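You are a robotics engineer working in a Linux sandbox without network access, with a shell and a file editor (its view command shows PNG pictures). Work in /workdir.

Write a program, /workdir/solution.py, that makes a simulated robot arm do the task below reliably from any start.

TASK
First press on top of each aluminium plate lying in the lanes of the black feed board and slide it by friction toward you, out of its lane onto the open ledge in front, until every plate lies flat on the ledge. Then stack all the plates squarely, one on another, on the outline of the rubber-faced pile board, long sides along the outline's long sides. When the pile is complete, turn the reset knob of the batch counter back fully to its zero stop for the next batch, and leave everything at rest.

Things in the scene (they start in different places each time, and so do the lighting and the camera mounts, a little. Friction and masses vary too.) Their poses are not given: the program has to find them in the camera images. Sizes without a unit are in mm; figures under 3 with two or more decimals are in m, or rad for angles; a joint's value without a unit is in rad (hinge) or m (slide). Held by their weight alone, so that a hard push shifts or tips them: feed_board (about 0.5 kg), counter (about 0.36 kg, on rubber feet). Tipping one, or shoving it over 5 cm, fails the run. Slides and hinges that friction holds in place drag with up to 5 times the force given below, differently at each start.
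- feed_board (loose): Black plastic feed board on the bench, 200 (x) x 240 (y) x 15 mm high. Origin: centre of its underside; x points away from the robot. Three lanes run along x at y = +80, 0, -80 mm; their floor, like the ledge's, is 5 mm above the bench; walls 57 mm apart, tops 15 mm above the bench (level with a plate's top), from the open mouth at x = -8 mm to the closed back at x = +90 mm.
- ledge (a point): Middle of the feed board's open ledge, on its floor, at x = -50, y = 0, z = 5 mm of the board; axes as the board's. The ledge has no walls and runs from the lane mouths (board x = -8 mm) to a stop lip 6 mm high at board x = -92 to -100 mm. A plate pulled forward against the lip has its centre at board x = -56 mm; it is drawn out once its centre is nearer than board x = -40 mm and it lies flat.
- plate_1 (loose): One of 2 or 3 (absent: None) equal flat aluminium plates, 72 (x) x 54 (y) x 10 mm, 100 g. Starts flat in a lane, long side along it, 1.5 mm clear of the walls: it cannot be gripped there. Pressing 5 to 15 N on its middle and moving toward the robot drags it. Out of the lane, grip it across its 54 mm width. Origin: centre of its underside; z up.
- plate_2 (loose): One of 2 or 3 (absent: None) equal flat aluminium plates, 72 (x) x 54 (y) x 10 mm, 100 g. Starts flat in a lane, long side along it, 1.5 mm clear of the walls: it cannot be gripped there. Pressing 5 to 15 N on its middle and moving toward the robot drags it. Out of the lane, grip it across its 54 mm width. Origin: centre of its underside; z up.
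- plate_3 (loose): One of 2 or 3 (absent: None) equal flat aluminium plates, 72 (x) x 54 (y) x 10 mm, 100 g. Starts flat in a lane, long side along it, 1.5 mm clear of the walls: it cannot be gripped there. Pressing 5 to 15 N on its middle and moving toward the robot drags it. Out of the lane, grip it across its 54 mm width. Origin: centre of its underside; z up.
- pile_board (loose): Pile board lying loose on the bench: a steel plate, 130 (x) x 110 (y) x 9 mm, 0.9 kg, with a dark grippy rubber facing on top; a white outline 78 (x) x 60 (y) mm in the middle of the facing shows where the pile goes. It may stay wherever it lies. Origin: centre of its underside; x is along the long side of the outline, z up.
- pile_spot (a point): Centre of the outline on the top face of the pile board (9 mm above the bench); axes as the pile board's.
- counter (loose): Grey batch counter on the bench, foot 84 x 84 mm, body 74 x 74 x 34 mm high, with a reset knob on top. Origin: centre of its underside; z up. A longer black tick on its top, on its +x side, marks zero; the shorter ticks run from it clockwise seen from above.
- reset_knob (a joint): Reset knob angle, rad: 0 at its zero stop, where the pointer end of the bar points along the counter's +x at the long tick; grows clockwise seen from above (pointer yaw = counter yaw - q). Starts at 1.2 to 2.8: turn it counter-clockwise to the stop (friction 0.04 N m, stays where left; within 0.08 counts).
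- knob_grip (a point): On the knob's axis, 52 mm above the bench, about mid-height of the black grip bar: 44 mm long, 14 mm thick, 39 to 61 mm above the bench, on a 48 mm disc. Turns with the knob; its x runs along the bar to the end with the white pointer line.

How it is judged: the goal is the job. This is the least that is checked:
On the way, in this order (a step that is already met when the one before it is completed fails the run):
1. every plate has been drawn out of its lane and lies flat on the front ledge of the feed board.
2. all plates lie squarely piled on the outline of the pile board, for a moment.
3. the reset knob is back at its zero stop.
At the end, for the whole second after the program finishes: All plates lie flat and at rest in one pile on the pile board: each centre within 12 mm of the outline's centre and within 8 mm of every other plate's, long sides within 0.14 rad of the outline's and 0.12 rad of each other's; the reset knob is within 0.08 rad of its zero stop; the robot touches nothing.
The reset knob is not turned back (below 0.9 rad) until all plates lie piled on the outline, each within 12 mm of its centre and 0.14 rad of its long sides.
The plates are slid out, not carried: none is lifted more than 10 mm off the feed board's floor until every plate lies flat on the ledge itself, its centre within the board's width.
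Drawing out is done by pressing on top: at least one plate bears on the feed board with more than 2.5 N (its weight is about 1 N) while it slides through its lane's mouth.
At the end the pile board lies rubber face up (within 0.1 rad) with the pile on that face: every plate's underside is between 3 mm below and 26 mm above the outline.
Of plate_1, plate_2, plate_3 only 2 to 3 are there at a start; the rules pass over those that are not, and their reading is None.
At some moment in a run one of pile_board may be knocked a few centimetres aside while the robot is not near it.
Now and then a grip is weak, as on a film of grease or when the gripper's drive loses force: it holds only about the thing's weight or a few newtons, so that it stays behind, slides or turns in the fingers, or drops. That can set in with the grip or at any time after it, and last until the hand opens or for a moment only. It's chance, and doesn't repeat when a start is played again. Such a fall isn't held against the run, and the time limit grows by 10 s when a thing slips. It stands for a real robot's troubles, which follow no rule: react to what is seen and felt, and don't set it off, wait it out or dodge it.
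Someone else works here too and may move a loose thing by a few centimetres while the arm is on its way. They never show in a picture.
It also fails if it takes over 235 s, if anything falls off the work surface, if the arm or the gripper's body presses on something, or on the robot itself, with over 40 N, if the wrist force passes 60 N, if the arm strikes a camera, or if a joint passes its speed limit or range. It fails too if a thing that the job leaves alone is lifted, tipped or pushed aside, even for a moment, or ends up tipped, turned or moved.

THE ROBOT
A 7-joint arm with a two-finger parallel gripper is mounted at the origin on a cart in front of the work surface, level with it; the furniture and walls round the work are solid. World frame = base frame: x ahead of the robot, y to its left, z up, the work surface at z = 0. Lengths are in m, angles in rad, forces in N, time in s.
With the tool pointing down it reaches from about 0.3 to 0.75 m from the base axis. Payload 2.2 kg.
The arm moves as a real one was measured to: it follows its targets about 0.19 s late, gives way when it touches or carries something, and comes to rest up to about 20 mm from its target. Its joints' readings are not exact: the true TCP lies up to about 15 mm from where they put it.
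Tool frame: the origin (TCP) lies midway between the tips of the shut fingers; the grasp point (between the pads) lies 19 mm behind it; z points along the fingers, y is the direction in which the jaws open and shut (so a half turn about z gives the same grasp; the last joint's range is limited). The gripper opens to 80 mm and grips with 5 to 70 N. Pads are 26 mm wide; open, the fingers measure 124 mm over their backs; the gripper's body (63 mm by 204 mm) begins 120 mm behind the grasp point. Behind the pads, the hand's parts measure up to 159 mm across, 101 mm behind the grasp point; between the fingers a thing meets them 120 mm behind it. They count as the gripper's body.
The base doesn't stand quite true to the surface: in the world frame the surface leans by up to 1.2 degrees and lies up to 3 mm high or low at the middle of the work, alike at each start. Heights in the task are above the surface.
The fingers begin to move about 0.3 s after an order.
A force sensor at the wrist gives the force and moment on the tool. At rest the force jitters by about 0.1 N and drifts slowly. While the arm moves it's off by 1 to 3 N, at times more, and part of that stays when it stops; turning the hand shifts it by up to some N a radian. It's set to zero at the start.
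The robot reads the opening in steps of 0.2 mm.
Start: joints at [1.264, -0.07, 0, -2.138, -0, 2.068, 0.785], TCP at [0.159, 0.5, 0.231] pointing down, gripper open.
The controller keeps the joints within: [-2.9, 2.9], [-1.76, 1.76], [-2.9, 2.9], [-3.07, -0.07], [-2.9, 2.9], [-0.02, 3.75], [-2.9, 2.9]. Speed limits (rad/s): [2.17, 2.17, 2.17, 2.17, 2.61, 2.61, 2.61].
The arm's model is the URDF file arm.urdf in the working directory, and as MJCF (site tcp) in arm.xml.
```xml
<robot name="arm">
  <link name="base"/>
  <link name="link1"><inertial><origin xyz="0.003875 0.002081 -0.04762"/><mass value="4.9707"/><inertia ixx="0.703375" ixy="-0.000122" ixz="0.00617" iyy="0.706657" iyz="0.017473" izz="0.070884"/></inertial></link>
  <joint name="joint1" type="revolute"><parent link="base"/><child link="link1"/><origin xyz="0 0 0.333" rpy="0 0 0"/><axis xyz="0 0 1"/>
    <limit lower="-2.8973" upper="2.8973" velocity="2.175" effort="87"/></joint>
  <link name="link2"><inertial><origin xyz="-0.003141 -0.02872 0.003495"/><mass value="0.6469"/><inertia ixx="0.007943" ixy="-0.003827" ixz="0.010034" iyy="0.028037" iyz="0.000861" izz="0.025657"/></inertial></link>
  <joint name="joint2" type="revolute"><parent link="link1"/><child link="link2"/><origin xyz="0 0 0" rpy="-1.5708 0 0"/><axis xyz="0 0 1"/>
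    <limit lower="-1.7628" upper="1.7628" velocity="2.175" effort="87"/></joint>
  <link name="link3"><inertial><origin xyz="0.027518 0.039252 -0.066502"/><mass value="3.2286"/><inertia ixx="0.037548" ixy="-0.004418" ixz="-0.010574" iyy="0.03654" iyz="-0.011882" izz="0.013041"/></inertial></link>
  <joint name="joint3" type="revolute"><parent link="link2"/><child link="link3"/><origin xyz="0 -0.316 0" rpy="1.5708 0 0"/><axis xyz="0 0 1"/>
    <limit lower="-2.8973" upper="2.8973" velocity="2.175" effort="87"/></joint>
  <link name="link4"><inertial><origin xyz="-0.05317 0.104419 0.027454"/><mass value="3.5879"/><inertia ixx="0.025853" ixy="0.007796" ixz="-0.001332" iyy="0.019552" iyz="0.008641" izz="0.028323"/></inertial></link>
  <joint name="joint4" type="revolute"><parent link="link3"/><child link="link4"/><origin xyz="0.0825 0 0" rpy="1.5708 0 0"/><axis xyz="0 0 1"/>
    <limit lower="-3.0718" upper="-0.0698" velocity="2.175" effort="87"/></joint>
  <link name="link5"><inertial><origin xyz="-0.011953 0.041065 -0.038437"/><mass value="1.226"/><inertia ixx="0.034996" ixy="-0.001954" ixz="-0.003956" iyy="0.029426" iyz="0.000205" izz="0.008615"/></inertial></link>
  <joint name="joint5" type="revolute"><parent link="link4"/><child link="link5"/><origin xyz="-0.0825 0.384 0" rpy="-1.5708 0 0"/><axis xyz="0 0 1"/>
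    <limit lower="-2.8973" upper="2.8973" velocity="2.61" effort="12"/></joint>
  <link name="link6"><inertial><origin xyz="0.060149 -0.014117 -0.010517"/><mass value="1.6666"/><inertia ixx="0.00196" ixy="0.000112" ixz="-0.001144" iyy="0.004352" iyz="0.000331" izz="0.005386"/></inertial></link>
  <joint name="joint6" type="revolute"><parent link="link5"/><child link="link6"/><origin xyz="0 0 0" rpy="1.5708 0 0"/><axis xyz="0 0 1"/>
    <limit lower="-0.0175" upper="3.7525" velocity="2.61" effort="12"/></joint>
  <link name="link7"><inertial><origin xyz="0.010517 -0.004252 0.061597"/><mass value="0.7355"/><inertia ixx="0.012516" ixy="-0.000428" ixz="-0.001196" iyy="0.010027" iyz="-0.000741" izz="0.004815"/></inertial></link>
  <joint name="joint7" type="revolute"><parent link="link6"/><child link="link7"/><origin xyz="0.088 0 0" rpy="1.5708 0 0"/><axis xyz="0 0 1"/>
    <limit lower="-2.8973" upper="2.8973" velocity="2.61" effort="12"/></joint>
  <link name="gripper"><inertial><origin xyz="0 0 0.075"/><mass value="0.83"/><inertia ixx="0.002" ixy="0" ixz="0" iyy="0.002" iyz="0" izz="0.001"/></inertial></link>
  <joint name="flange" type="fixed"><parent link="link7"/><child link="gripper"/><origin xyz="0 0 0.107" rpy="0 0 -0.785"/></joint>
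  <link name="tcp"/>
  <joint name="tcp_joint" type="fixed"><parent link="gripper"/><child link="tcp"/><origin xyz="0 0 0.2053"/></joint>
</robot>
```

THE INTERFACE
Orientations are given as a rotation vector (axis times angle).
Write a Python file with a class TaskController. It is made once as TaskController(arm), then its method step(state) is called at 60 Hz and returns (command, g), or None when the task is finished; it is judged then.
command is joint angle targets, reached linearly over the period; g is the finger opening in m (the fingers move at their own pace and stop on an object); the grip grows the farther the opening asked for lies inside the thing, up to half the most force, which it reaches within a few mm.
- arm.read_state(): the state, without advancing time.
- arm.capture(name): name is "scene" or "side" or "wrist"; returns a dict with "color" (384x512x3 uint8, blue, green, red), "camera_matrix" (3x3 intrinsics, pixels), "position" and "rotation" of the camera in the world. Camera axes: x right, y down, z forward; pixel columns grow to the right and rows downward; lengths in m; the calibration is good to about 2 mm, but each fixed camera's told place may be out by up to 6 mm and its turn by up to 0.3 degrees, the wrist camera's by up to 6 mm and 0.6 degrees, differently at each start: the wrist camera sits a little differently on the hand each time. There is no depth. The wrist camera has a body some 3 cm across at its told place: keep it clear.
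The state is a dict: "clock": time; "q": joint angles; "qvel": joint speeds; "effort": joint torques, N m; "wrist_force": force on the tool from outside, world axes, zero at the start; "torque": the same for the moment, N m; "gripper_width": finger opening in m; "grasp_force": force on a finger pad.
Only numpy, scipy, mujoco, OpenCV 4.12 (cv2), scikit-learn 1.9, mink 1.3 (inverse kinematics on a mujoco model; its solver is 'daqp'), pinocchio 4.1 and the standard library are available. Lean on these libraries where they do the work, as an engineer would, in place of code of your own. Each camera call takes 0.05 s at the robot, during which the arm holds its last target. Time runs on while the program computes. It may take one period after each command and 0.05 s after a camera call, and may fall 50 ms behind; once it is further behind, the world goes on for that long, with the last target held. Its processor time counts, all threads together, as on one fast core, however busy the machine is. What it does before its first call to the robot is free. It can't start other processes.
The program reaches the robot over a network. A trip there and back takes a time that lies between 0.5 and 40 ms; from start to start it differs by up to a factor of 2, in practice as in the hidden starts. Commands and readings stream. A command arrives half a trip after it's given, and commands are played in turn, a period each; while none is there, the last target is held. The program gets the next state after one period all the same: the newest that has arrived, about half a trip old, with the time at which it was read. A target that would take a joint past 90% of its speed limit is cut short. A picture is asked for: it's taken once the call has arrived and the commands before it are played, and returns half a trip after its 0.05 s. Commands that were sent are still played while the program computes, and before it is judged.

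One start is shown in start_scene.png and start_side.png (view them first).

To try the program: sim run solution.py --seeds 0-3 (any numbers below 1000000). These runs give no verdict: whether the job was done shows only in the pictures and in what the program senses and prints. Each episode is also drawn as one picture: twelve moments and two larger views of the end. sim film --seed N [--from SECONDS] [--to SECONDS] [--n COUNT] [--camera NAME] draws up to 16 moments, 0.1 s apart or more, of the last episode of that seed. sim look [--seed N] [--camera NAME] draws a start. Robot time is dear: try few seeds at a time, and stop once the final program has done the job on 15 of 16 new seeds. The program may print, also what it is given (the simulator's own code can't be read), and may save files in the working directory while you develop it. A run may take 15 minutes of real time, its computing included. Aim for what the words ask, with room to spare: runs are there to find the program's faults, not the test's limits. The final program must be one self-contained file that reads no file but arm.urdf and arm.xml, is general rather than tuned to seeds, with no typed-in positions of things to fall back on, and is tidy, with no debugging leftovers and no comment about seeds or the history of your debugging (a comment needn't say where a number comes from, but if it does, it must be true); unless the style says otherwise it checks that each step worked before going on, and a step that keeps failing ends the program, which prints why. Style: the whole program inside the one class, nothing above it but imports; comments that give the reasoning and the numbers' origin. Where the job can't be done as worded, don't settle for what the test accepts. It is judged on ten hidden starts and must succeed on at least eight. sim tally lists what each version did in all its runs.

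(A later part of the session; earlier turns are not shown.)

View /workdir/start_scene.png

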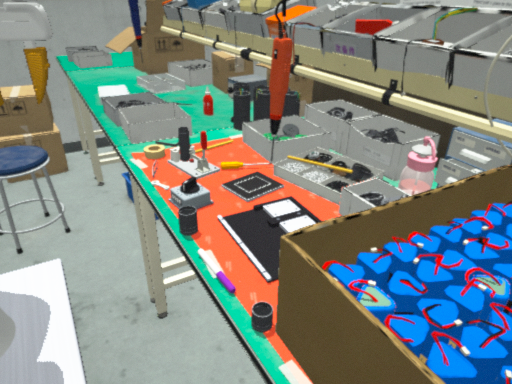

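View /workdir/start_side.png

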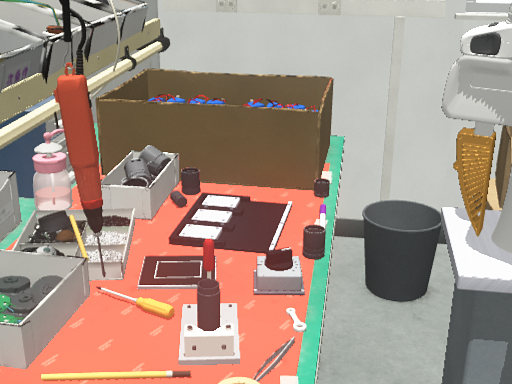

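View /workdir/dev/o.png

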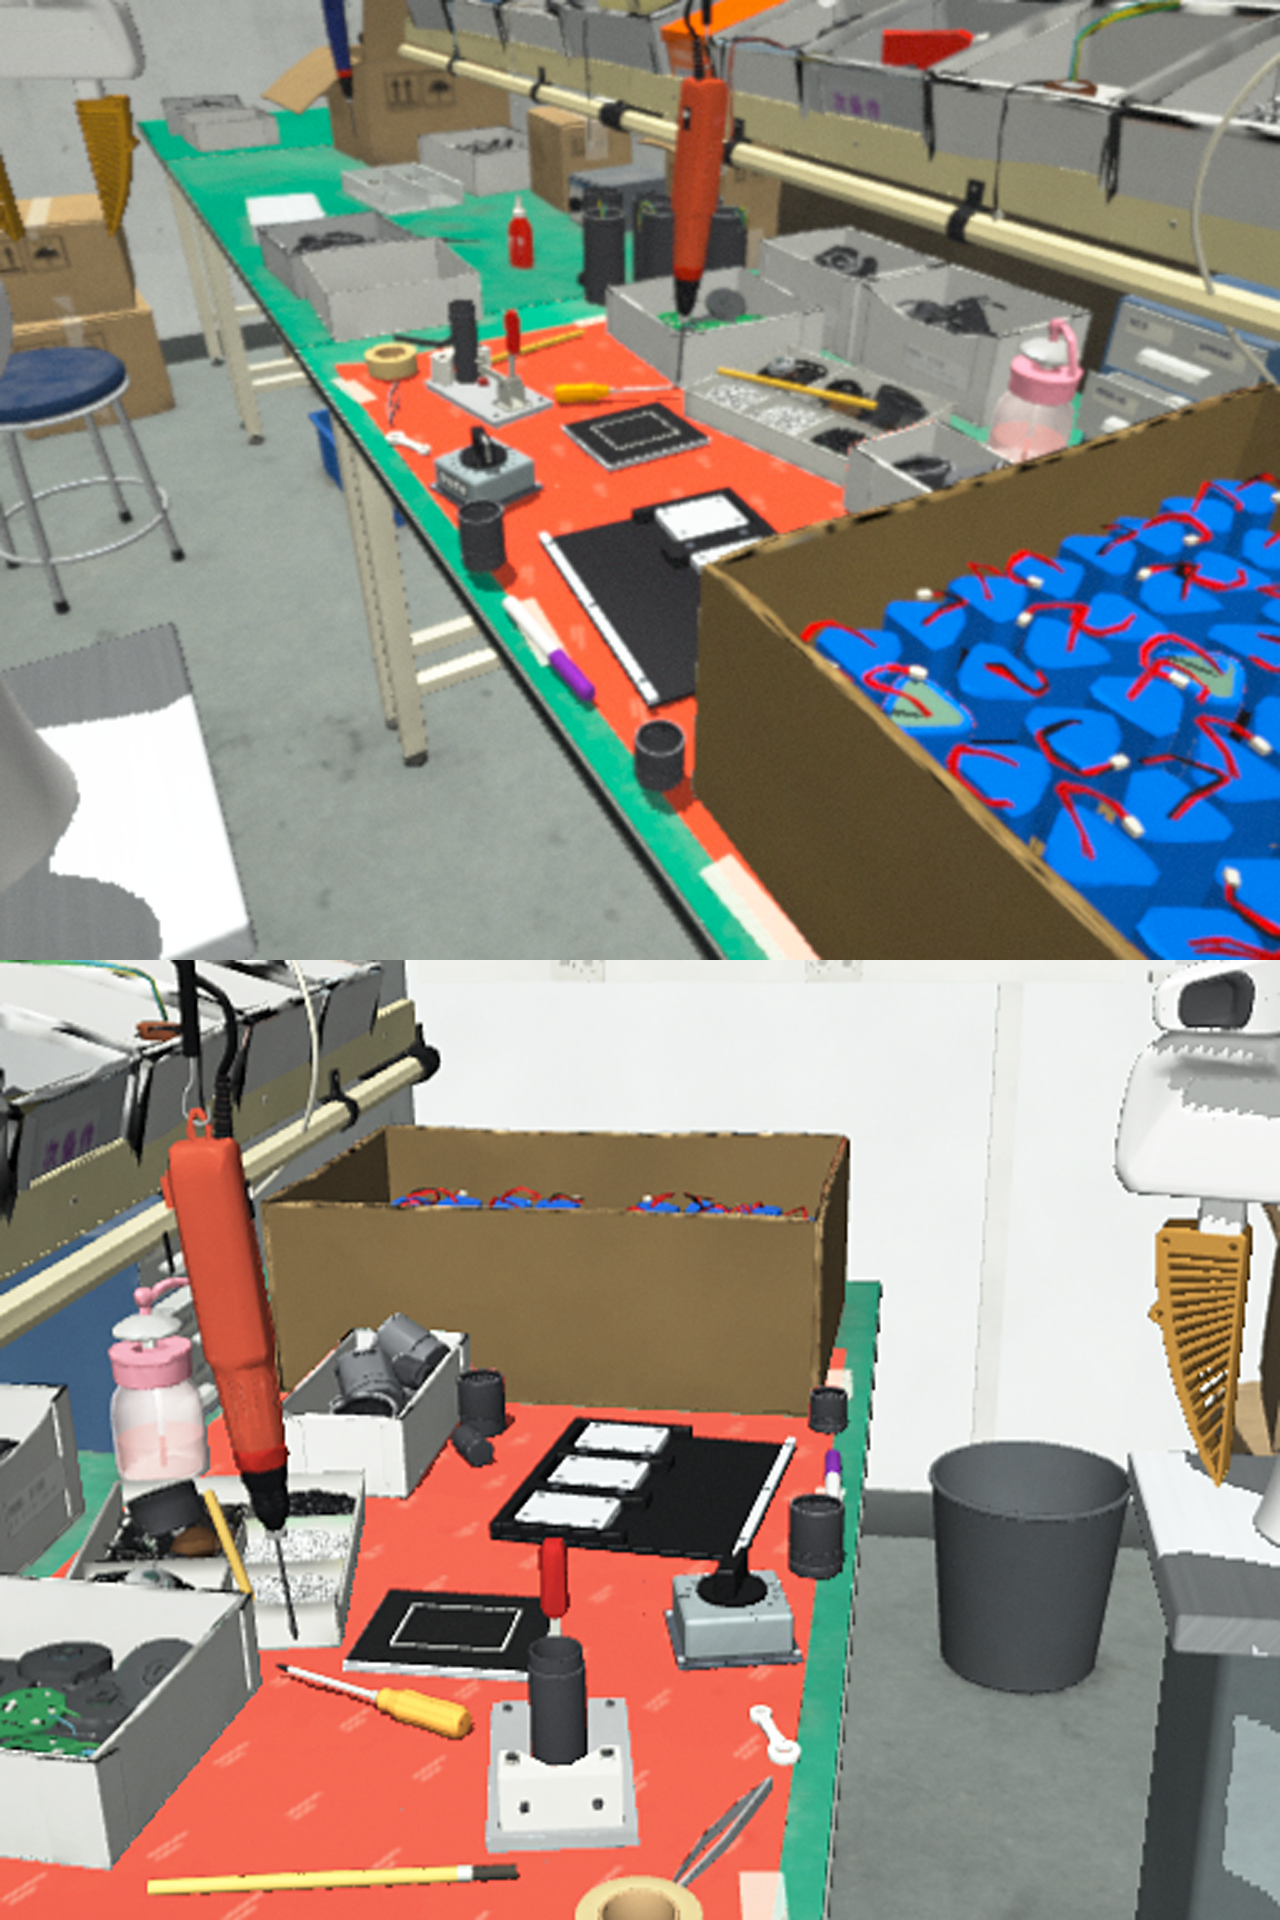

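```bash
cd /workdir; cat > dev/a2.py <<'E'
import numpy as np, pickle, glob, cv2
from scipy.spatial.transform import Rotation as Ro
np.set_printoptions(precision=3,suppress=True)
d=pickle.load(open(sorted(glob.glob('dev/p0_*.pkl'))[1],'rb'))
def tri(a,b):
    A=np.zeros((3,3));B=np.zeros(3)
    for n,uv in(('scene',a),('side',(b[0],b[1]-960))):
        c=d[n];r=Ro.from_rotvec(c['rotation']).as_matrix()@np.linalg.inv(c['camera_matrix'])@[uv[0]/2.5-.3,uv[1]/2.5-.3,1];r/=np.linalg.norm(r)
        P=np.eye(3)-np.outer(r,r);A+=P;B+=P@c['position']
    return np.linalg.solve(A,B)
for n,a,b in [('drv tip',(678,385),(295,1638)),('drv nose',(685,312),(272,1528)),('drv top',(703,80),(203,1140)),('clamp red',(512,311),(552,1540)),('clamp tube',(461,303),(556,1648)),('carton',(705,565),(820,1213)),('cup',(480,512),(816,1505)),('cup2',(660,738),(828,1393)),('lip',(545,537),(740,1550)),('lip',(655,700),(790,1440)),('finger',(115,232),(1218,1485)),('bottle',(1060,322),(148,1290))]:
    print(n,tri(a,b))
E
python dev/a2.py
```

```text
drv tip [0.738 0.325 0.013]
drv nose [0.746 0.333 0.098]
drv top [0.76  0.339 0.348]
clamp red [0.551 0.381 0.119]
clamp tube [0.528 0.481 0.1  ]
carton [ 0.425 -0.195  0.182]
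cup [0.407 0.127 0.042]
cup2 [ 0.415 -0.17   0.026]
lip [0.465 0.12  0.   ]
lip [ 0.444 -0.115  0.001]
finger [0.194 0.503 0.22 ]
bottle [0.968 0.001 0.159]
```

```bash
cd /workdir; cat > dev/p1.py <<'E'
import numpy as np, pickle, time, mujoco, mink
from scipy.spatial.transform import Rotation as Ro
class TaskController:
    def __init__(s, arm):
        s.arm=arm
        s.m=mujoco.MjModel.from_xml_path('arm.xml'); s.d=mujoco.MjData(s.m)
        s.cfg=mink.Configuration(s.m)
        s.task=mink.FrameTask('tcp','site',1.0,0.3)
        s.post=mink.PostureTask(s.m,cost=[0,0,0.02,0,0,0,0]); s.post.set_target(np.zeros(7))
        s.gen=None; s.log=[]; s.shots=[]; s.g=0.08
    def fk(s,q):
        s.d.qpos[:]=q; mujoco.mj_kinematics(s.m,s.d); return s.d.site_xpos[0].copy(), s.d.site_xmat[0].reshape(3,3).copy()
    def ik(s,p,yaw):
        R=Ro.from_euler('z',yaw).as_matrix()@np.diag([1,-1,-1.])
        s.task.set_target(mink.SE3.from_rotation_and_translation(mink.SO3.from_matrix(R),p))
        for _ in range(2):
            s.cfg.integrate_inplace(mink.solve_ik(s.cfg,[s.task,s.post],1.0,'daqp',1e-6),1.0)
        return s.cfg.q.copy()
    def move(s,p,yaw,T):
        p0,y0=s.p,s.yaw;n=int(T*60);p=np.array(p,float)
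        for i in range(1,n+1):
            u=i/n;u=u**3*(10-15*u+6*u*u)
            s.p=p0+(p-p0)*u;s.yaw=y0+(yaw-y0)*u
            yield s.ik(s.p,s.yaw)
    def wait(s,T):
        for i in range(int(T*60)): yield s.cfg.q.copy()
    def shot(s,names=('wrist',)):
        s.shots.append(dict({n:s.arm.capture(n) for n in names},st=s.arm.read_state()))
    def run(s):
        s.cfg.update(s.st['q']); s.p,R=s.fk(s.st['q']); s.yaw=np.arctan2(R[1,0],R[0,0])
        A=('wrist','scene','side')
        s.shot(A)
        for p,y,T,g in [((.42,.22,.25),0,2.5,.08),((.53,.2,.25),0,1,.08),((.5,0,.22),0,1.5,.08),((.5,0,.12),0,1,.08),((.55,0,.06),0,1,.08),((.55,0,.06),0,.2,0.0),((.55,0,.06),0,.2,0.054),((.56,0,.06),0,.5,0.08),((.56,0.01,.06),0,.5,0.08),((.56,0.01,.07),0,.5,0.08),((.5,0.02,.13),0,1,0.08),((.5,0.02,.13),1.5,2,0.0),((.5,0.02,.13),0,2,0.08),((.43,.24,.15),0,1.5,.08),((.58,.23,.15),0,1.5,.08)]:
            s.g=g
            yield from s.move(p,y,T); yield from s.wait(1.2); s.shot(A)
        pickle.dump((s.log,s.shots),open('dev/p1_%d.pkl'%(time.time()*1000),'wb'))
    def step(s, st):
        s.st=st
        if s.gen is None: s.gen=s.run()
        q=next(s.gen,None)
        if q is None: return None
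        s.log.append((st,q,s.g))
        return q,s.g
E
time sim run dev/p1.py --seeds 0; sim run dev/p1.py --seeds 3; ls dev pics
cat > dev/a3.py <<'E'
import numpy as np, pickle, glob, cv2, mujoco
np.set_printoptions(precision=4,suppress=True,linewidth=200)
m=mujoco.MjModel.from_xml_path('arm.xml'); D=mujoco.MjData(m)
def fk(q):
    D.qpos[:]=q; mujoco.mj_kinematics(m,D); return D.site_xpos[0].copy()
for k,f in enumerate(sorted(glob.glob('dev/p1_*.pkl'))):
    log,shots=pickle.load(open(f,'rb'))
    t=np.array([l[0]['clock'] for l in log])
    for s in shots:
        i=max(np.searchsorted(t,s['st']['clock'])-1,0)
        print('%.1f'%s['st']['clock'],(log[i][0]['q']-log[i][1])*1000,(fk(log[i][0]['q'])-fk(log[i][1]))*1000,s['st']['wrist_force'],s['st']['gripper_width'])
    ims=[s['wrist']['color'] for s in shots]
    cv2.imwrite('dev/o%d.png'%k,np.vstack([np.hstack(ims[i:i+4]) for i in range(0,16,4)]))
E
python dev/a3.py; python -c "import matplotlib"
```

```text
seed 0: ran (40.29 s, 0.09 s of it while the program computed)
  peaks (forces smoothed over 0.04 s; joint_speed as a share of its limit): {'wrist_N': 1.13, 'joint_speed': 0.53}
seed 0 drawn, picture: /workdir/pics/film_5_0.png
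1 run
seed 3: ran (40.08 s, 0.09 s of it while the program computed)
  peaks (forces smoothed over 0.04 s; joint_speed as a share of its limit): {'wrist_N': 1.12, 'joint_speed': 0.53}; upsets: ['pile_board was moved 25 mm at 4.9 s', 'pile_board knocked at 32.6 s']
seed 3 drawn, picture: /workdir/pics/film_6_3.png
1 run
dev:
a0.py
a1.py
a2.py
o.png
p0.py
p0_1799219313413.pkl
p0_1799219313662.pkl
p0_1799219313684.pkl
p0_1799219313763.pkl
p1.py
p1_1799219425038.pkl
p1_1799219468220.pkl

pics:
film_5_0.png
film_6_3.png
look_1.png
look_2.png
0.2 [-0.0078  3.4258  0.0062  4.9197  0.0082 -5.5478 -0.0093] [-0.0008  0.0008 -0.0001] [-0.0406 -0.0215 -0.0522] 0.080514
4.2 [ 18.8362 -12.1145 -17.2512 -32.7088   0.0111  35.374  -20.4347] [-1.9186  0.5623 -6.4531] [ 4.4839 -4.6556 -0.0619] 0.080088
6.6 [ 19.9177  -7.9882 -17.2314 -31.3937   0.0044  36.6943  22.8165] [-0.9089  1.2377 -7.0146] [ 4.4339 -4.8186  0.1478] 0.080088
9.6 [ 20.3807  29.9599 -17.1916  23.4508   0.008  -16.2354  23.4016] [ 1.7419  1.8596 -5.6815] [ 4.3988 -4.9412 -0.0045] 0.080088
12.0 [ 20.3858  11.1316 -17.1876   6.0666   0.0146 -11.8695  23.2961] [-2.895   1.5323 -4.0582] [ 4.4887 -4.9048 -0.0206] 0.080088
14.5 [ 20.3837  -4.4457 -17.1869 -14.9444   0.0078  -0.3753  23.3098] [-7.2784  0.872  -3.414 ] [ 4.2621 -4.8097 -0.0117] 0.080088
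16.1 [ 20.3885  -4.4473 -17.1889 -14.9426   0.0113  -0.3773  23.3071] [-7.2776  0.8738 -3.4126] [ 4.2361 -4.8861  0.0229] 0.000426
17.8 [ 20.3844  -4.4503 -17.1926 -14.9559   0.0136  -0.3691  23.3031] [-7.2816  0.8697 -3.4154] [ 4.3237 -4.8902 -0.0419] 0.054102
19.7 [ 20.3774  -8.9111 -17.1873 -22.2548   0.0066  12.2803  23.2963] [-6.1203  0.8681 -2.7153] [ 4.54   -4.9216  0.2089] 0.080088
21.7 [  4.8903  -9.1128  -8.2065 -22.4364   0.0071  12.4027   5.447 ] [-6.0987 -2.3748 -2.6819] [ 4.6628 -4.85   -0.1169] 0.080088
23.6 [  4.895    9.7692  -8.1998 -14.7012   0.0076  34.7754   5.441 ] [ 0.1585 -2.2659 -8.2373] [ 4.5093 -4.8183  0.1044] 0.080088
26.1 [  2.2162  25.7488  -8.2051  10.1311   0.0075  20.6039 -16.6644] [ 6.514  -2.8007 -6.8773] [ 4.4765 -4.6691  0.0178] 0.080088
29.5 [ 4.6474 25.7469 -7.5736 10.048   0.0078 20.6041 19.4326] [ 6.4158 -1.2491 -6.9113] [-1.2167  0.2338  0.124 ] 0.000426
33.0 [  4.6423  25.7523  -7.5718  10.0197   0.0056  20.6101 -23.4665] [ 6.4018 -1.2517 -6.9253] [ 4.4867 -4.6011  0.2272] 0.080088
35.9 [ -1.513   13.6195   0.0583 -15.5587   0.0065  38.1983 -22.5667] [ 1.6109  0.0769 -9.9844] [ 4.4415 -4.6087  0.0809] 0.080088
38.9 [ 13.4806  -9.6989  -8.3591 -32.6993   0.0069  36.8056  24.5582] [-2.861   2.0433 -5.4177] [ 4.4605 -5.0196  0.1044] 0.080088
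0.2 [-0.0038  3.422  -0.0008  4.9142  0.0146 -5.5416 -0.0153] [-0.0008  0.0008 -0.0001] [-0.0717 -0.1825 -0.1071] 0.080514
4.2 [ 18.8357 -12.1098 -17.2545 -32.7053   0.0089  35.3713 -20.4378] [-1.9174  0.5605 -6.454 ] [ 0.1946 -1.4857 -0.107 ] 0.080088
6.6 [ 19.9224  -7.9913 -17.2273 -31.3854   0.0086  36.6898  22.8199] [-0.9089  1.244  -7.0092] [ 0.3968 -1.3427 -0.1079] 0.080088
9.5 [ 20.389   29.9659 -17.1927  23.4458   0.0104 -16.239   23.408 ] [ 1.7379  1.8638 -5.6871] [ 0.1277 -1.293  -0.1568] 0.080088
12.0 [ 20.3833  11.1329 -17.1942   6.0655   0.0111 -11.8661  23.3056] [-2.8948  1.5272 -4.059 ] [ 0.1805 -1.376  -0.2158] 0.080088
14.4 [ 20.3808  -4.4432 -17.1938 -14.9486   0.009   -0.3743  23.3032] [-7.2811  0.8664 -3.4169] [ 0.117  -1.3304 -0.0579] 0.080088
16.1 [ 20.3834  -4.4454 -17.191  -14.9449   0.0095  -0.378   23.3059] [-7.2796  0.8696 -3.4146] [ 0.2252 -1.3351 -0.2453] 0.000426
17.7 [ 20.3874  -4.4562 -17.1907 -14.9573   0.0094  -0.3683  23.3016] [-7.2805  0.8719 -3.4127] [ 0.1544 -1.2826 -0.0418] 0.054102
19.6 [ 20.3863  -8.9097 -17.1838 -22.2561   0.008   12.2863  23.2998] [-6.1196  0.8753 -2.7161] [ 0.2526 -1.3307 -0.0856] 0.080088
21.6 [  4.8919  -9.122   -8.2059 -22.4358   0.0111  12.4038   5.4528] [-6.0955 -2.3729 -2.6764] [ 0.0209 -1.3414 -0.1319] 0.080088
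23.5 [  4.8896   9.7718  -8.2093 -14.7007   0.0108  34.7726   5.4524] [ 0.1573 -2.2743 -8.2387] [ 0.2143 -1.3053  0.0103] 0.080088
25.9 [  2.2181  25.7471  -8.2051  10.1309   0.0106  20.6066 -16.6631] [ 6.5151 -2.7992 -6.8763] [ 0.3422 -1.233  -0.1032] 0.080088
29.4 [ 4.6532 25.7503 -7.5739 10.05    0.0061 20.6075 19.4366] [ 6.4171 -1.2465 -6.9118] [-0.1351 -0.0104 -0.0914] 0.000426
32.8 [  4.646   25.7548  -7.5709  10.0211   0.0133  20.6139 -23.4682] [ 6.403  -1.248  -6.9256] [ 0.1416 -1.3385 -0.0099] 0.080088
35.7 [ -1.5137  13.618    0.0625 -15.554    0.0118  38.1931 -22.5634] [ 1.6106  0.0797 -9.9821] [ 0.4093 -1.2031 -0.2701] 0.080088
38.7 [ 13.4864  -9.7057  -8.353  -32.7055   0.0012  36.8089  24.5555] [-2.8639  2.049  -5.4161] [ 0.3018 -1.5077 -0.1669] 0.080088

real	0m43.736s
user	0m0.024s
sys	0m0.005s
Traceback (most recent call last):
  File "<string>", line 1, in <module>
    import matplotlib
ModuleNotFoundError: No module named 'matplotlib'
```

View /workdir/dev/o0.png

View /workdir/dev/o1.png

View /workdir/pics/film_6_3.png

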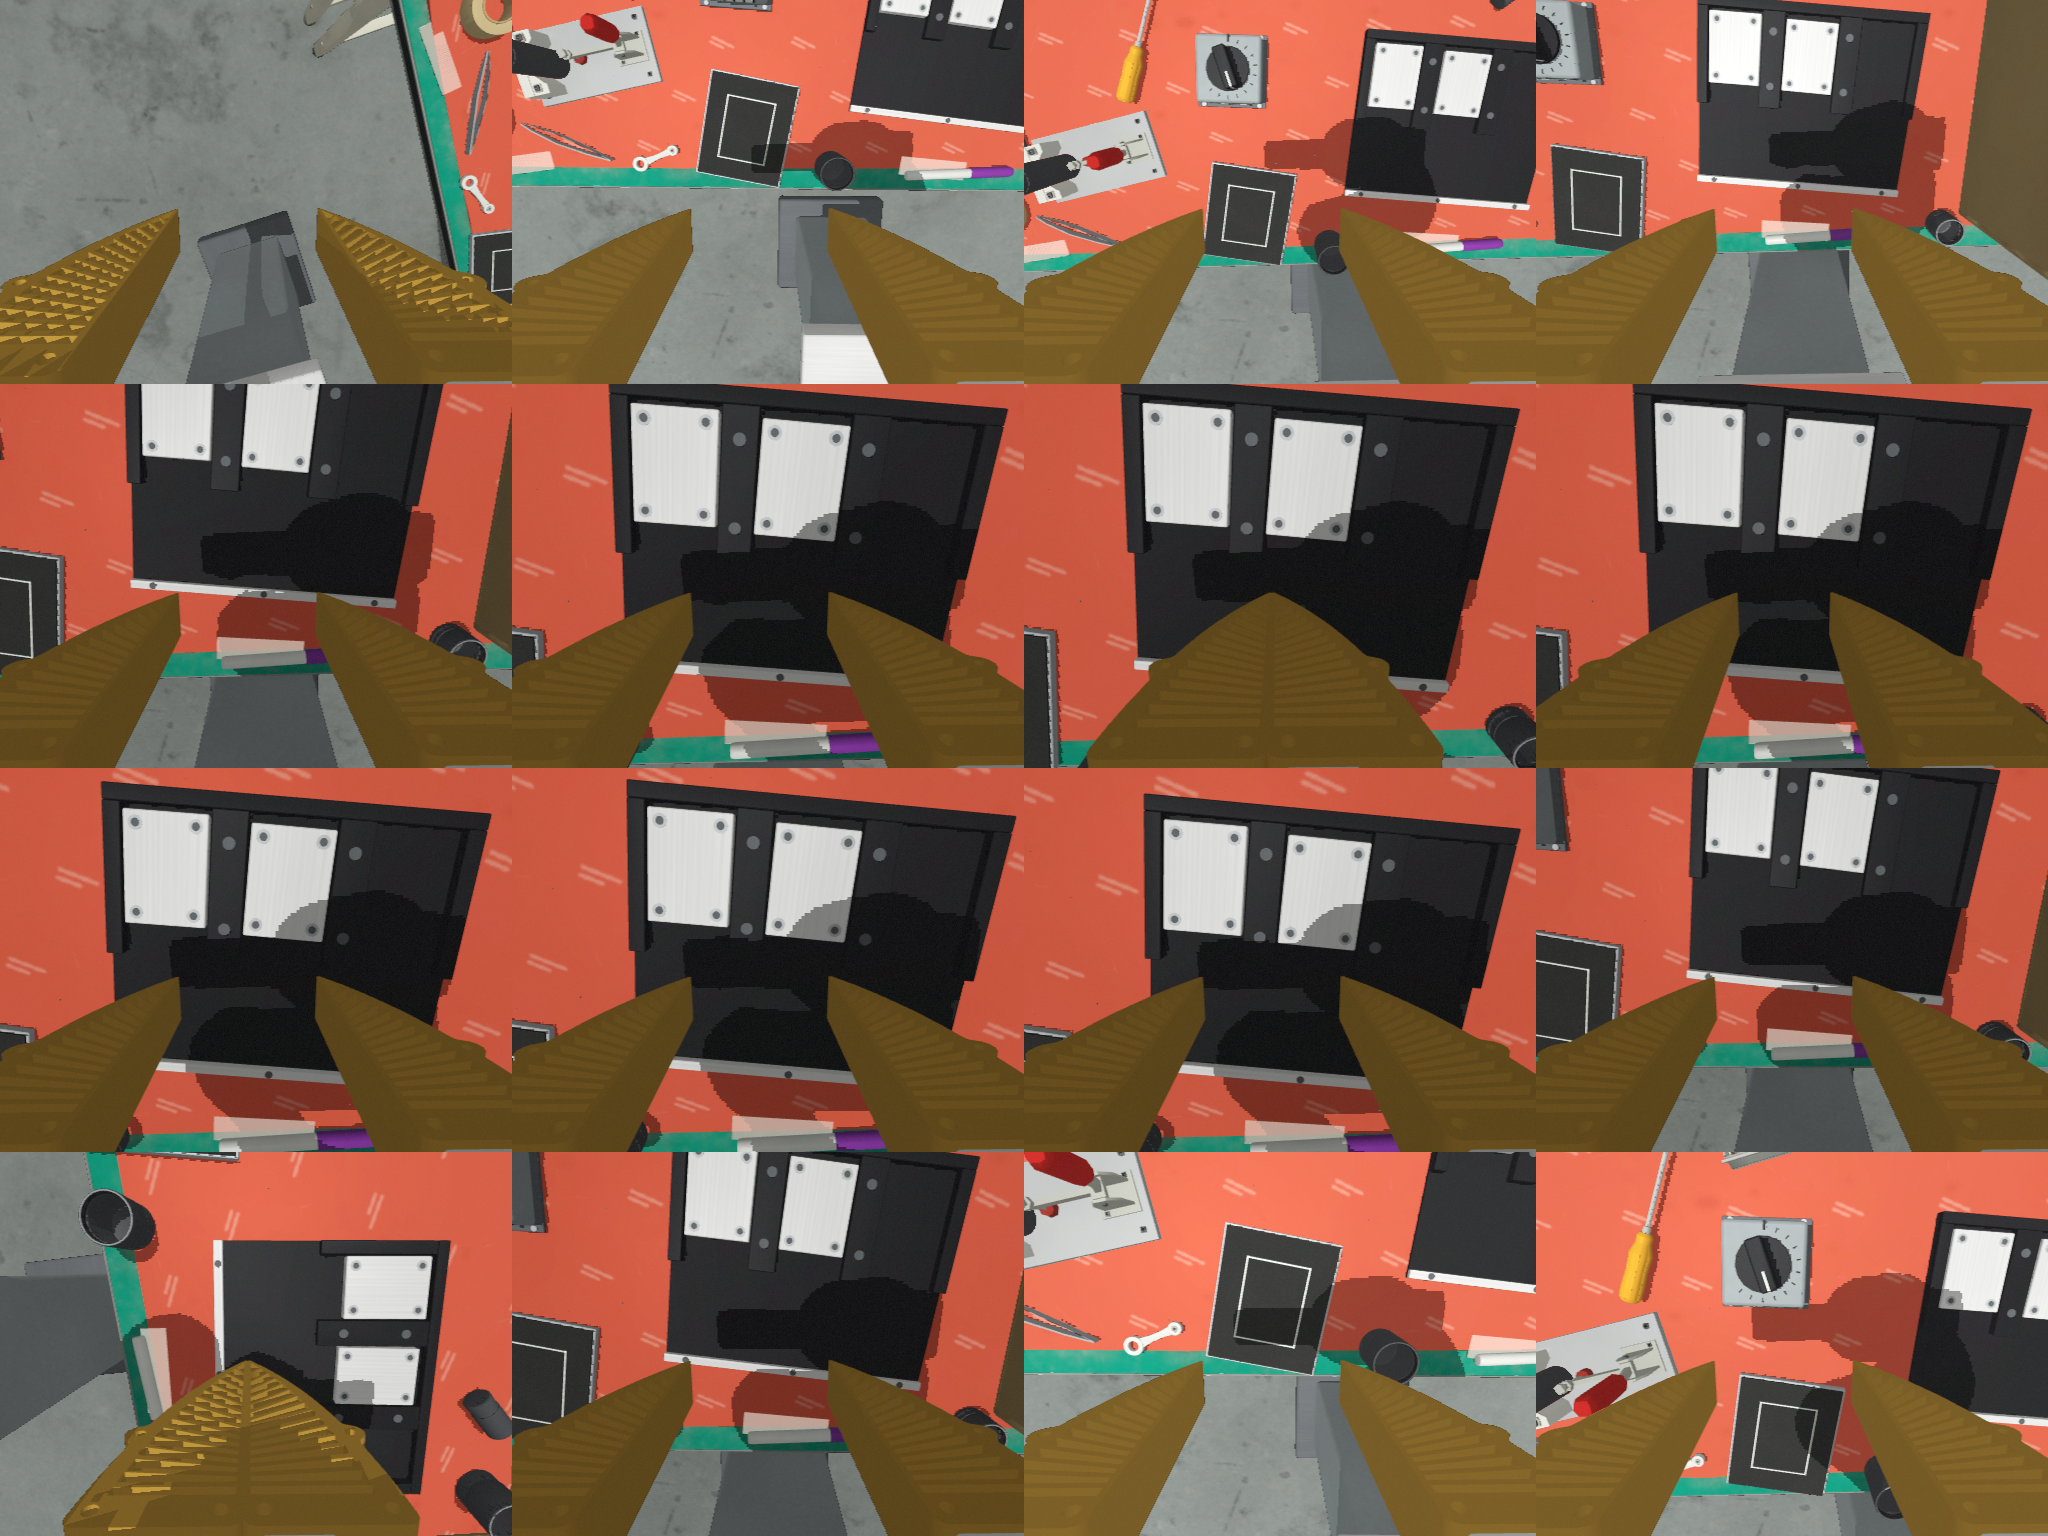

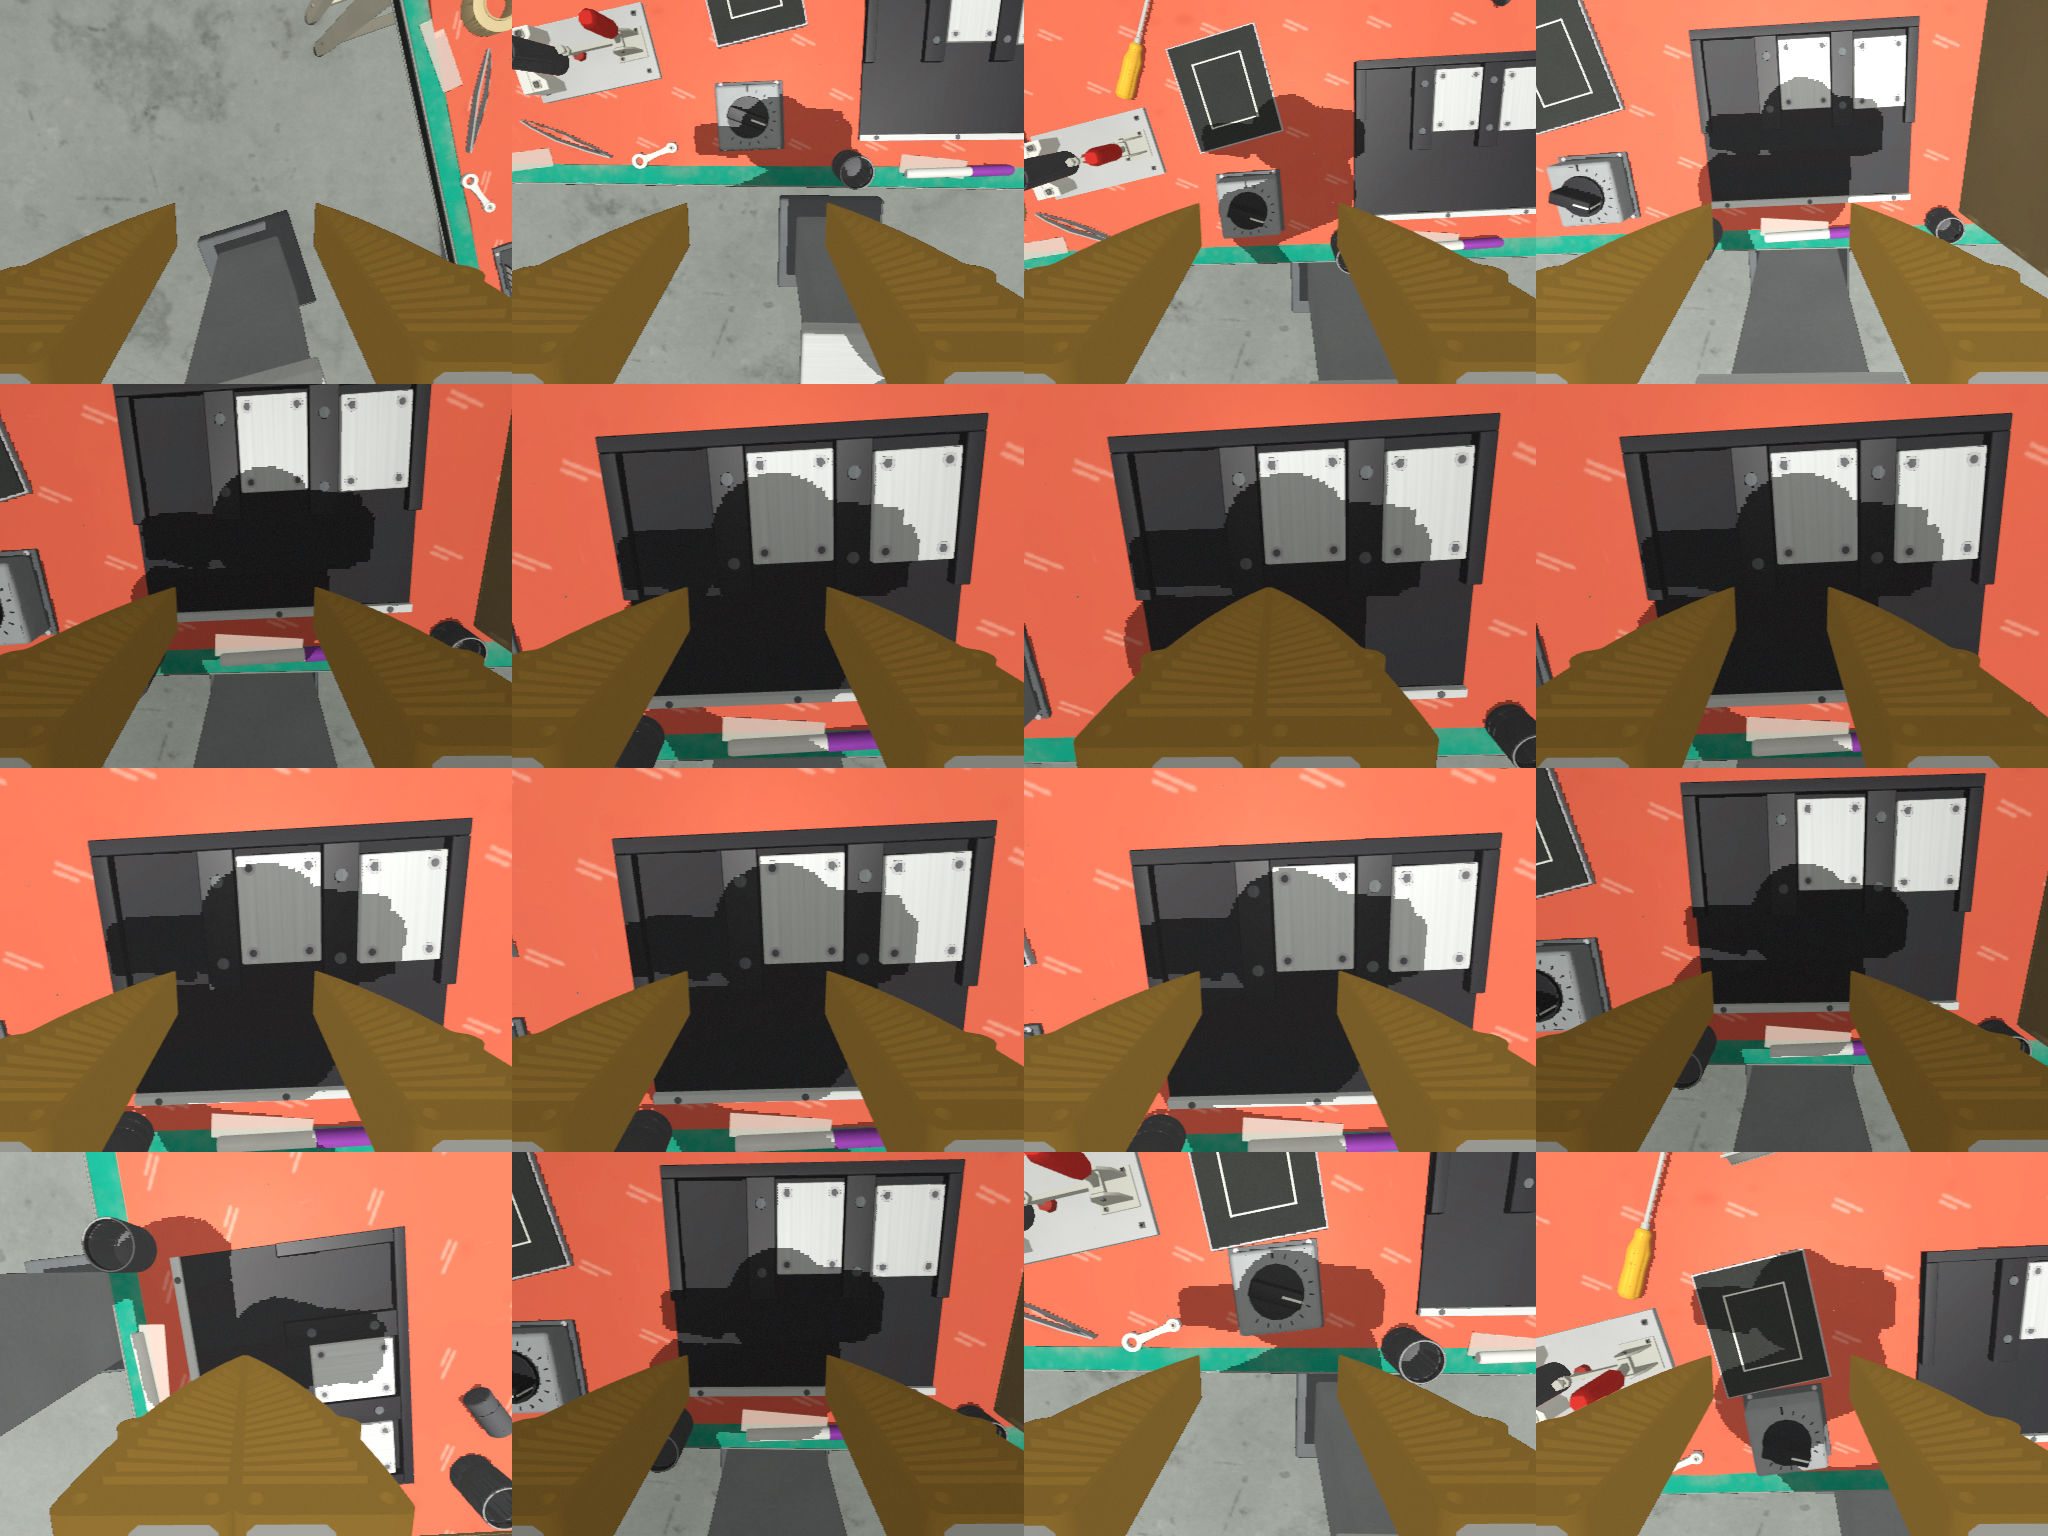

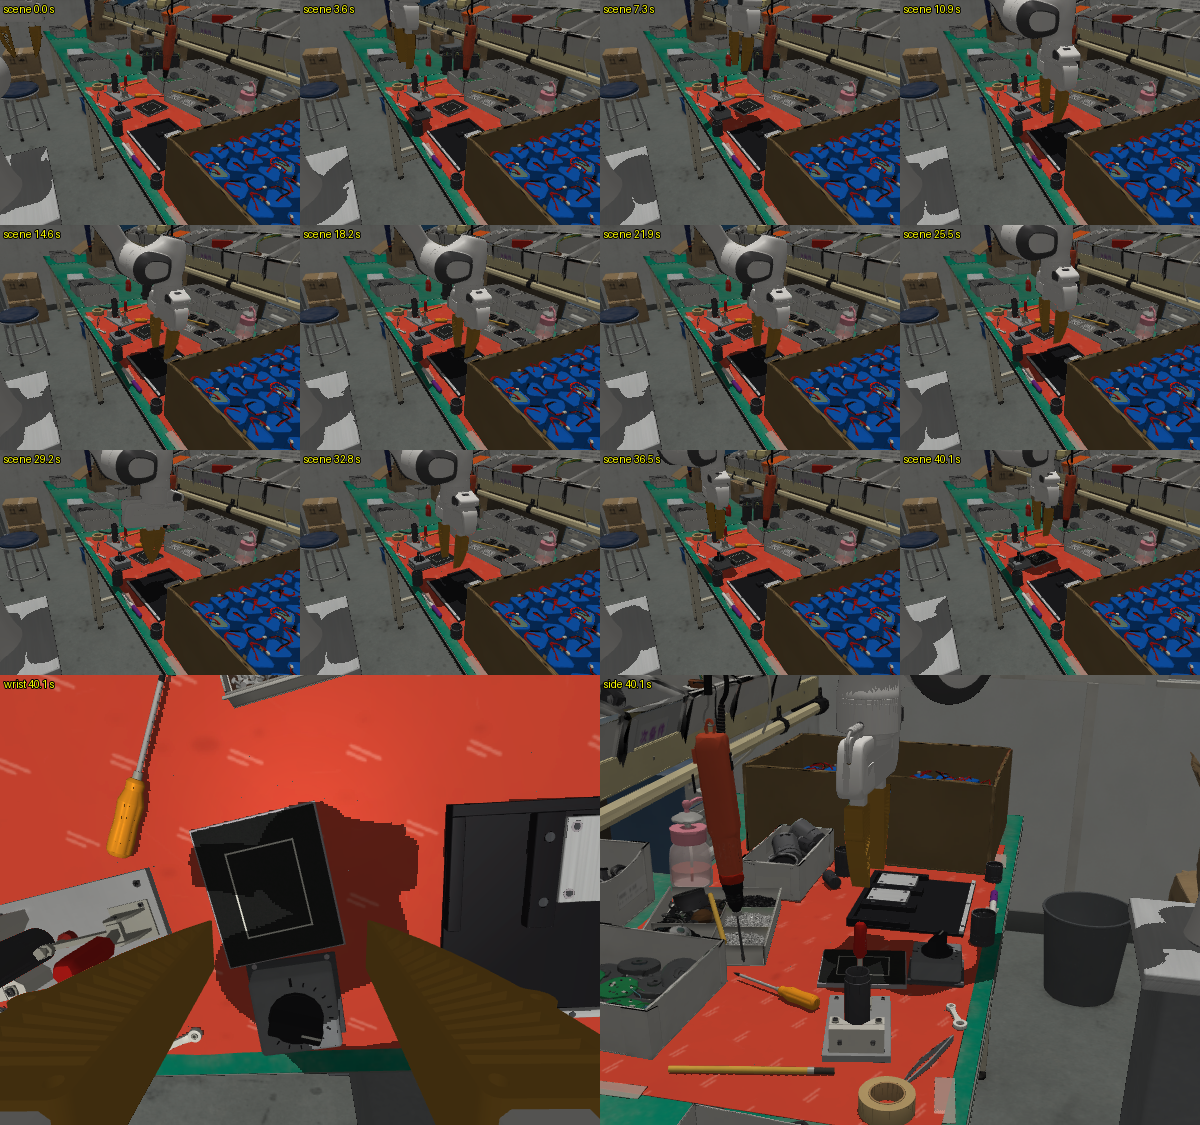

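```bash
cd /workdir; cat > dev/a4.py <<'E'
import numpy as np, pickle, glob, cv2, mujoco
from scipy.signal import savgol_filter
np.set_printoptions(precision=3,suppress=True,linewidth=200)
m=mujoco.MjModel.from_xml_path('arm.xml'); D=mujoco.MjData(m)
f=sorted(glob.glob('dev/p1_*.pkl'))[0]
log,shots=pickle.load(open(f,'rb'))
t=np.array([l[0]['clock'] for l in log]);q=np.array([l[0]['q'] for l in log]);qc=np.array([l[1] for l in log]);v=np.array([l[0]['qvel'] for l in log]);ef=np.array([l[0]['effort'] for l in log])
print(np.diff(t)[:20])
def jac(q,flange=True):
    D.qpos[:]=q;D.qvel[:]=0;mujoco.mj_forward(m,D);jp=np.zeros((3,7));jr=jp.copy()
    b=m.body('gripper').id
    mujoco.mj_jac(m,D,jp,jr,D.xpos[b],b);return np.vstack([jp,jr])
for s in shots:
    i=max(np.searchsorted(t,s['st']['clock'])-1,0)
    J=jac(q[i]);g=D.qfrc_bias.copy()
    out=[]
    for kx in(400,750):
        K=np.diag([40,30,50,25,35,25,10.])+J.T@np.diag([kx]*3+[15]*3)@J
        out.append(K@(qc[i]-q[i]))
    print(*out,ef[i]-g)
# linear regression on moving samples
a=savgol_filter(v,9,2,deriv=1,delta=1/60,axis=0)
for d in range(0,7):
    A=[];B=[]
    for i in range(10,len(t)-10):
        if np.ptp(np.diff(t[i-8:i+8]))>.02: continue
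        J=jac(q[i]);g=D.qfrc_bias.copy();D.qvel[:]=v[i];D.qacc[:]=a[i];tau=np.zeros(7);mujoco.mj_forward(m,D);D.qacc[:]=a[i];mujoco.mj_rne(m,D,1,tau);tau+=m.dof_armature*a[i]-g
        e=qc[i-d]-q[i]
        for j in range(7):
            if abs(v[i,j])<.02: continue
            I=np.eye(7)[j]
            A.append(np.r_[I*e[j],(J[:3].T@J[:3]@e)[j],(J[3:].T@J[3:]@e)[j],-I*v[i,j],-(J[:3].T@J[:3]@v[i])[j],-(J[3:].T@J[3:]@v[i])[j],-I*np.sign(v[i,j]),I]);B.append(tau[j])
    A=np.array(A);B=np.array(B)
    B2=B-A[:,:7]@[40,30,50,25,35,25,10]
    x=np.linalg.lstsq(A[:,7:],B2,rcond=None)[0]
    print(d,np.std(A[:,7:]@x-B2),x)
im=shots[0]['wrist']['color'][180:290,150:350]
cv2.imwrite('dev/o.png',cv2.resize(im,None,fx=6,fy=6,interpolation=cv2.INTER_NEAREST))
E
python dev/a4.py
```

View /workdir/dev/o.png

```text
[0.25  0.017 0.017 0.017 0.017 0.017 0.017 0.017 0.017 0.017 0.017 0.017 0.017 0.017 0.017 0.017 0.017 0.017 0.017 0.017]
[ 0.    -0.198 -0.    -0.135 -0.     0.164  0.   ] [ 0.    -0.228 -0.    -0.198 -0.     0.133  0.   ] [ 0.202 -0.255  0.225  0.467  0.008  0.109  0.01 ]
[-1.19  -0.422  0.452  2.195  0.091 -0.68   0.542] [-1.277 -1.304  0.367  3.594  0.082 -0.308  0.542] [-0.773 -0.343  0.899  2.142  0.135 -0.71   0.543]
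[-0.846 -0.991  0.814  2.164 -0.165 -0.728 -0.53 ] [-1.153 -2.242  0.508  3.545 -0.196 -0.389 -0.53 ] [-0.257 -0.989  1.408  2.109 -0.133 -0.774 -0.55 ]
[-0.825 -2.648  0.849  0.225 -0.196  0.67  -0.536] [-1.097 -3.879  0.575  0.635 -0.222  0.603 -0.536] [-0.339 -2.755  1.392  0.055 -0.181  0.595 -0.526]
[-0.834 -1.403  0.841  0.704 -0.217  0.667 -0.535] [-1.113 -2.117  0.561  1.23  -0.224  0.769 -0.535] [-0.283 -1.447  1.389  0.508 -0.204  0.596 -0.548]
[-0.891 -0.911  0.786  1.79  -0.191  0.508 -0.528] [-1.215 -1.683  0.458  2.888 -0.19   0.802 -0.528] [-0.211 -0.946  1.425  1.554 -0.23   0.464 -0.515]
[-0.891 -0.911  0.786  1.79  -0.191  0.508 -0.528] [-1.216 -1.683  0.457  2.887 -0.19   0.802 -0.528] [-0.198 -0.956  1.414  1.57  -0.198  0.45  -0.543]
[-0.89  -0.911  0.787  1.791 -0.191  0.508 -0.528] [-1.214 -1.684  0.459  2.889 -0.19   0.803 -0.528] [-0.213 -0.919  1.435  1.563 -0.202  0.446 -0.542]
[-0.909 -0.509  0.769  1.834 -0.188  0.056 -0.527] [-1.249 -1.175  0.427  2.94  -0.187  0.361 -0.527] [-0.225 -0.557  1.416  1.627 -0.199  0.008 -0.536]
[ 0.341 -0.5    0.949  1.843 -0.081  0.054 -0.182] [ 0.699 -1.165  1.305  2.952 -0.082  0.36  -0.182] [ 1.02  -0.533  1.59   1.646 -0.117  0.002 -0.193]
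[ 0.342 -2.02   0.946  1.806 -0.079 -0.643 -0.181] [ 0.701 -3.666  1.301  3.2   -0.08  -0.31  -0.181] [ 1.003 -2.049  1.597  1.592 -0.099 -0.711 -0.189]
[ 0.364 -2.095  0.863  0.158  0.133 -0.57   0.327] [ 0.9   -3.318  1.399  0.584  0.147 -0.553  0.327] [ 0.884 -2.148  1.418 -0.053  0.12  -0.638  0.341]
[ 0.449 -2.103  1.013  0.171 -0.227 -0.566 -0.53 ] [ 0.711 -3.332  1.275  0.604 -0.221 -0.547 -0.53 ] [ 0.991 -2.162  1.557 -0.016 -0.234 -0.628 -0.538]
[-0.194 -2.107  0.37   0.175  0.229 -0.565  0.543] [ 0.068 -3.338  0.633  0.611  0.236 -0.545  0.543] [ 0.367 -2.168  0.894 -0.021  0.171 -0.625  0.519]
[-0.115 -2.226 -0.178  2.016  0.223 -0.713  0.542] [ 0.008 -3.934 -0.055  3.558  0.227 -0.383  0.542] [ 0.354 -2.09   0.314  1.943  0.22  -0.741  0.549]
[-1.095 -0.805 -0.102  2.087 -0.189 -0.73  -0.532] [-1.832 -1.945 -0.805  3.38  -0.23  -0.382 -0.532] [-0.348 -0.777  0.581  1.997 -0.188 -0.783 -0.539]
0 0.3998482236784874 [40.104  0.326 10.052  7.174 -6.837  7.236 -0.     4.817  2.182  2.343  0.266  0.583  0.893  0.348  0.601 -0.     0.627  0.248  0.344  0.37  -0.586 -0.285  0.     0.226 -0.001]
1 0.35847155179724693 [64.539  1.823  9.555  7.011 -7.841  7.071  0.     4.548  2.041  6.353  0.587  0.597  0.903  0.491  0.605 -0.     0.631  0.278  0.355  0.463 -0.531 -0.34   0.     0.212 -0.001]
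2 0.3159025200672903 [93.754  3.618  9.039  6.865 -8.169  6.893  0.     4.248  1.895 10.538  0.926  0.616  0.919  0.616  0.616  0.     0.641  0.314  0.366  0.57  -0.479 -0.405  0.     0.196 -0.   ]
3 0.2716247156968669 [128.8     5.718   8.497   6.743  -7.667   6.7    -0.      3.917   1.746  14.869   1.269   0.641   0.941   0.72    0.634  -0.      0.656   0.355   0.38    0.694  -0.432  -0.484   0.      0.176
   0.   ]
4 0.22515188230211036 [170.888   8.084   7.917   6.652  -6.154   6.492  -0.      3.56    1.594  19.299   1.593   0.676   0.968   0.795   0.662  -0.      0.675   0.402   0.394   0.838  -0.39   -0.579   0.      0.151
   0.   ]
5 0.1763742175635459 [221.228  10.614   7.279   6.599  -3.428   6.265   0.      3.182   1.441  23.728   1.864   0.723   1.001   0.829   0.702   0.      0.695   0.452   0.41    1.007  -0.354  -0.694   0.      0.123
   0.   ]
6 0.12674120717052947 [280.604  13.163   6.562   6.589   0.658   6.015   0.      2.792   1.291  27.933   2.051   0.785   1.037   0.813   0.758  -0.      0.714   0.502   0.425   1.203  -0.325  -0.829   0.      0.091
  -0.001]
```

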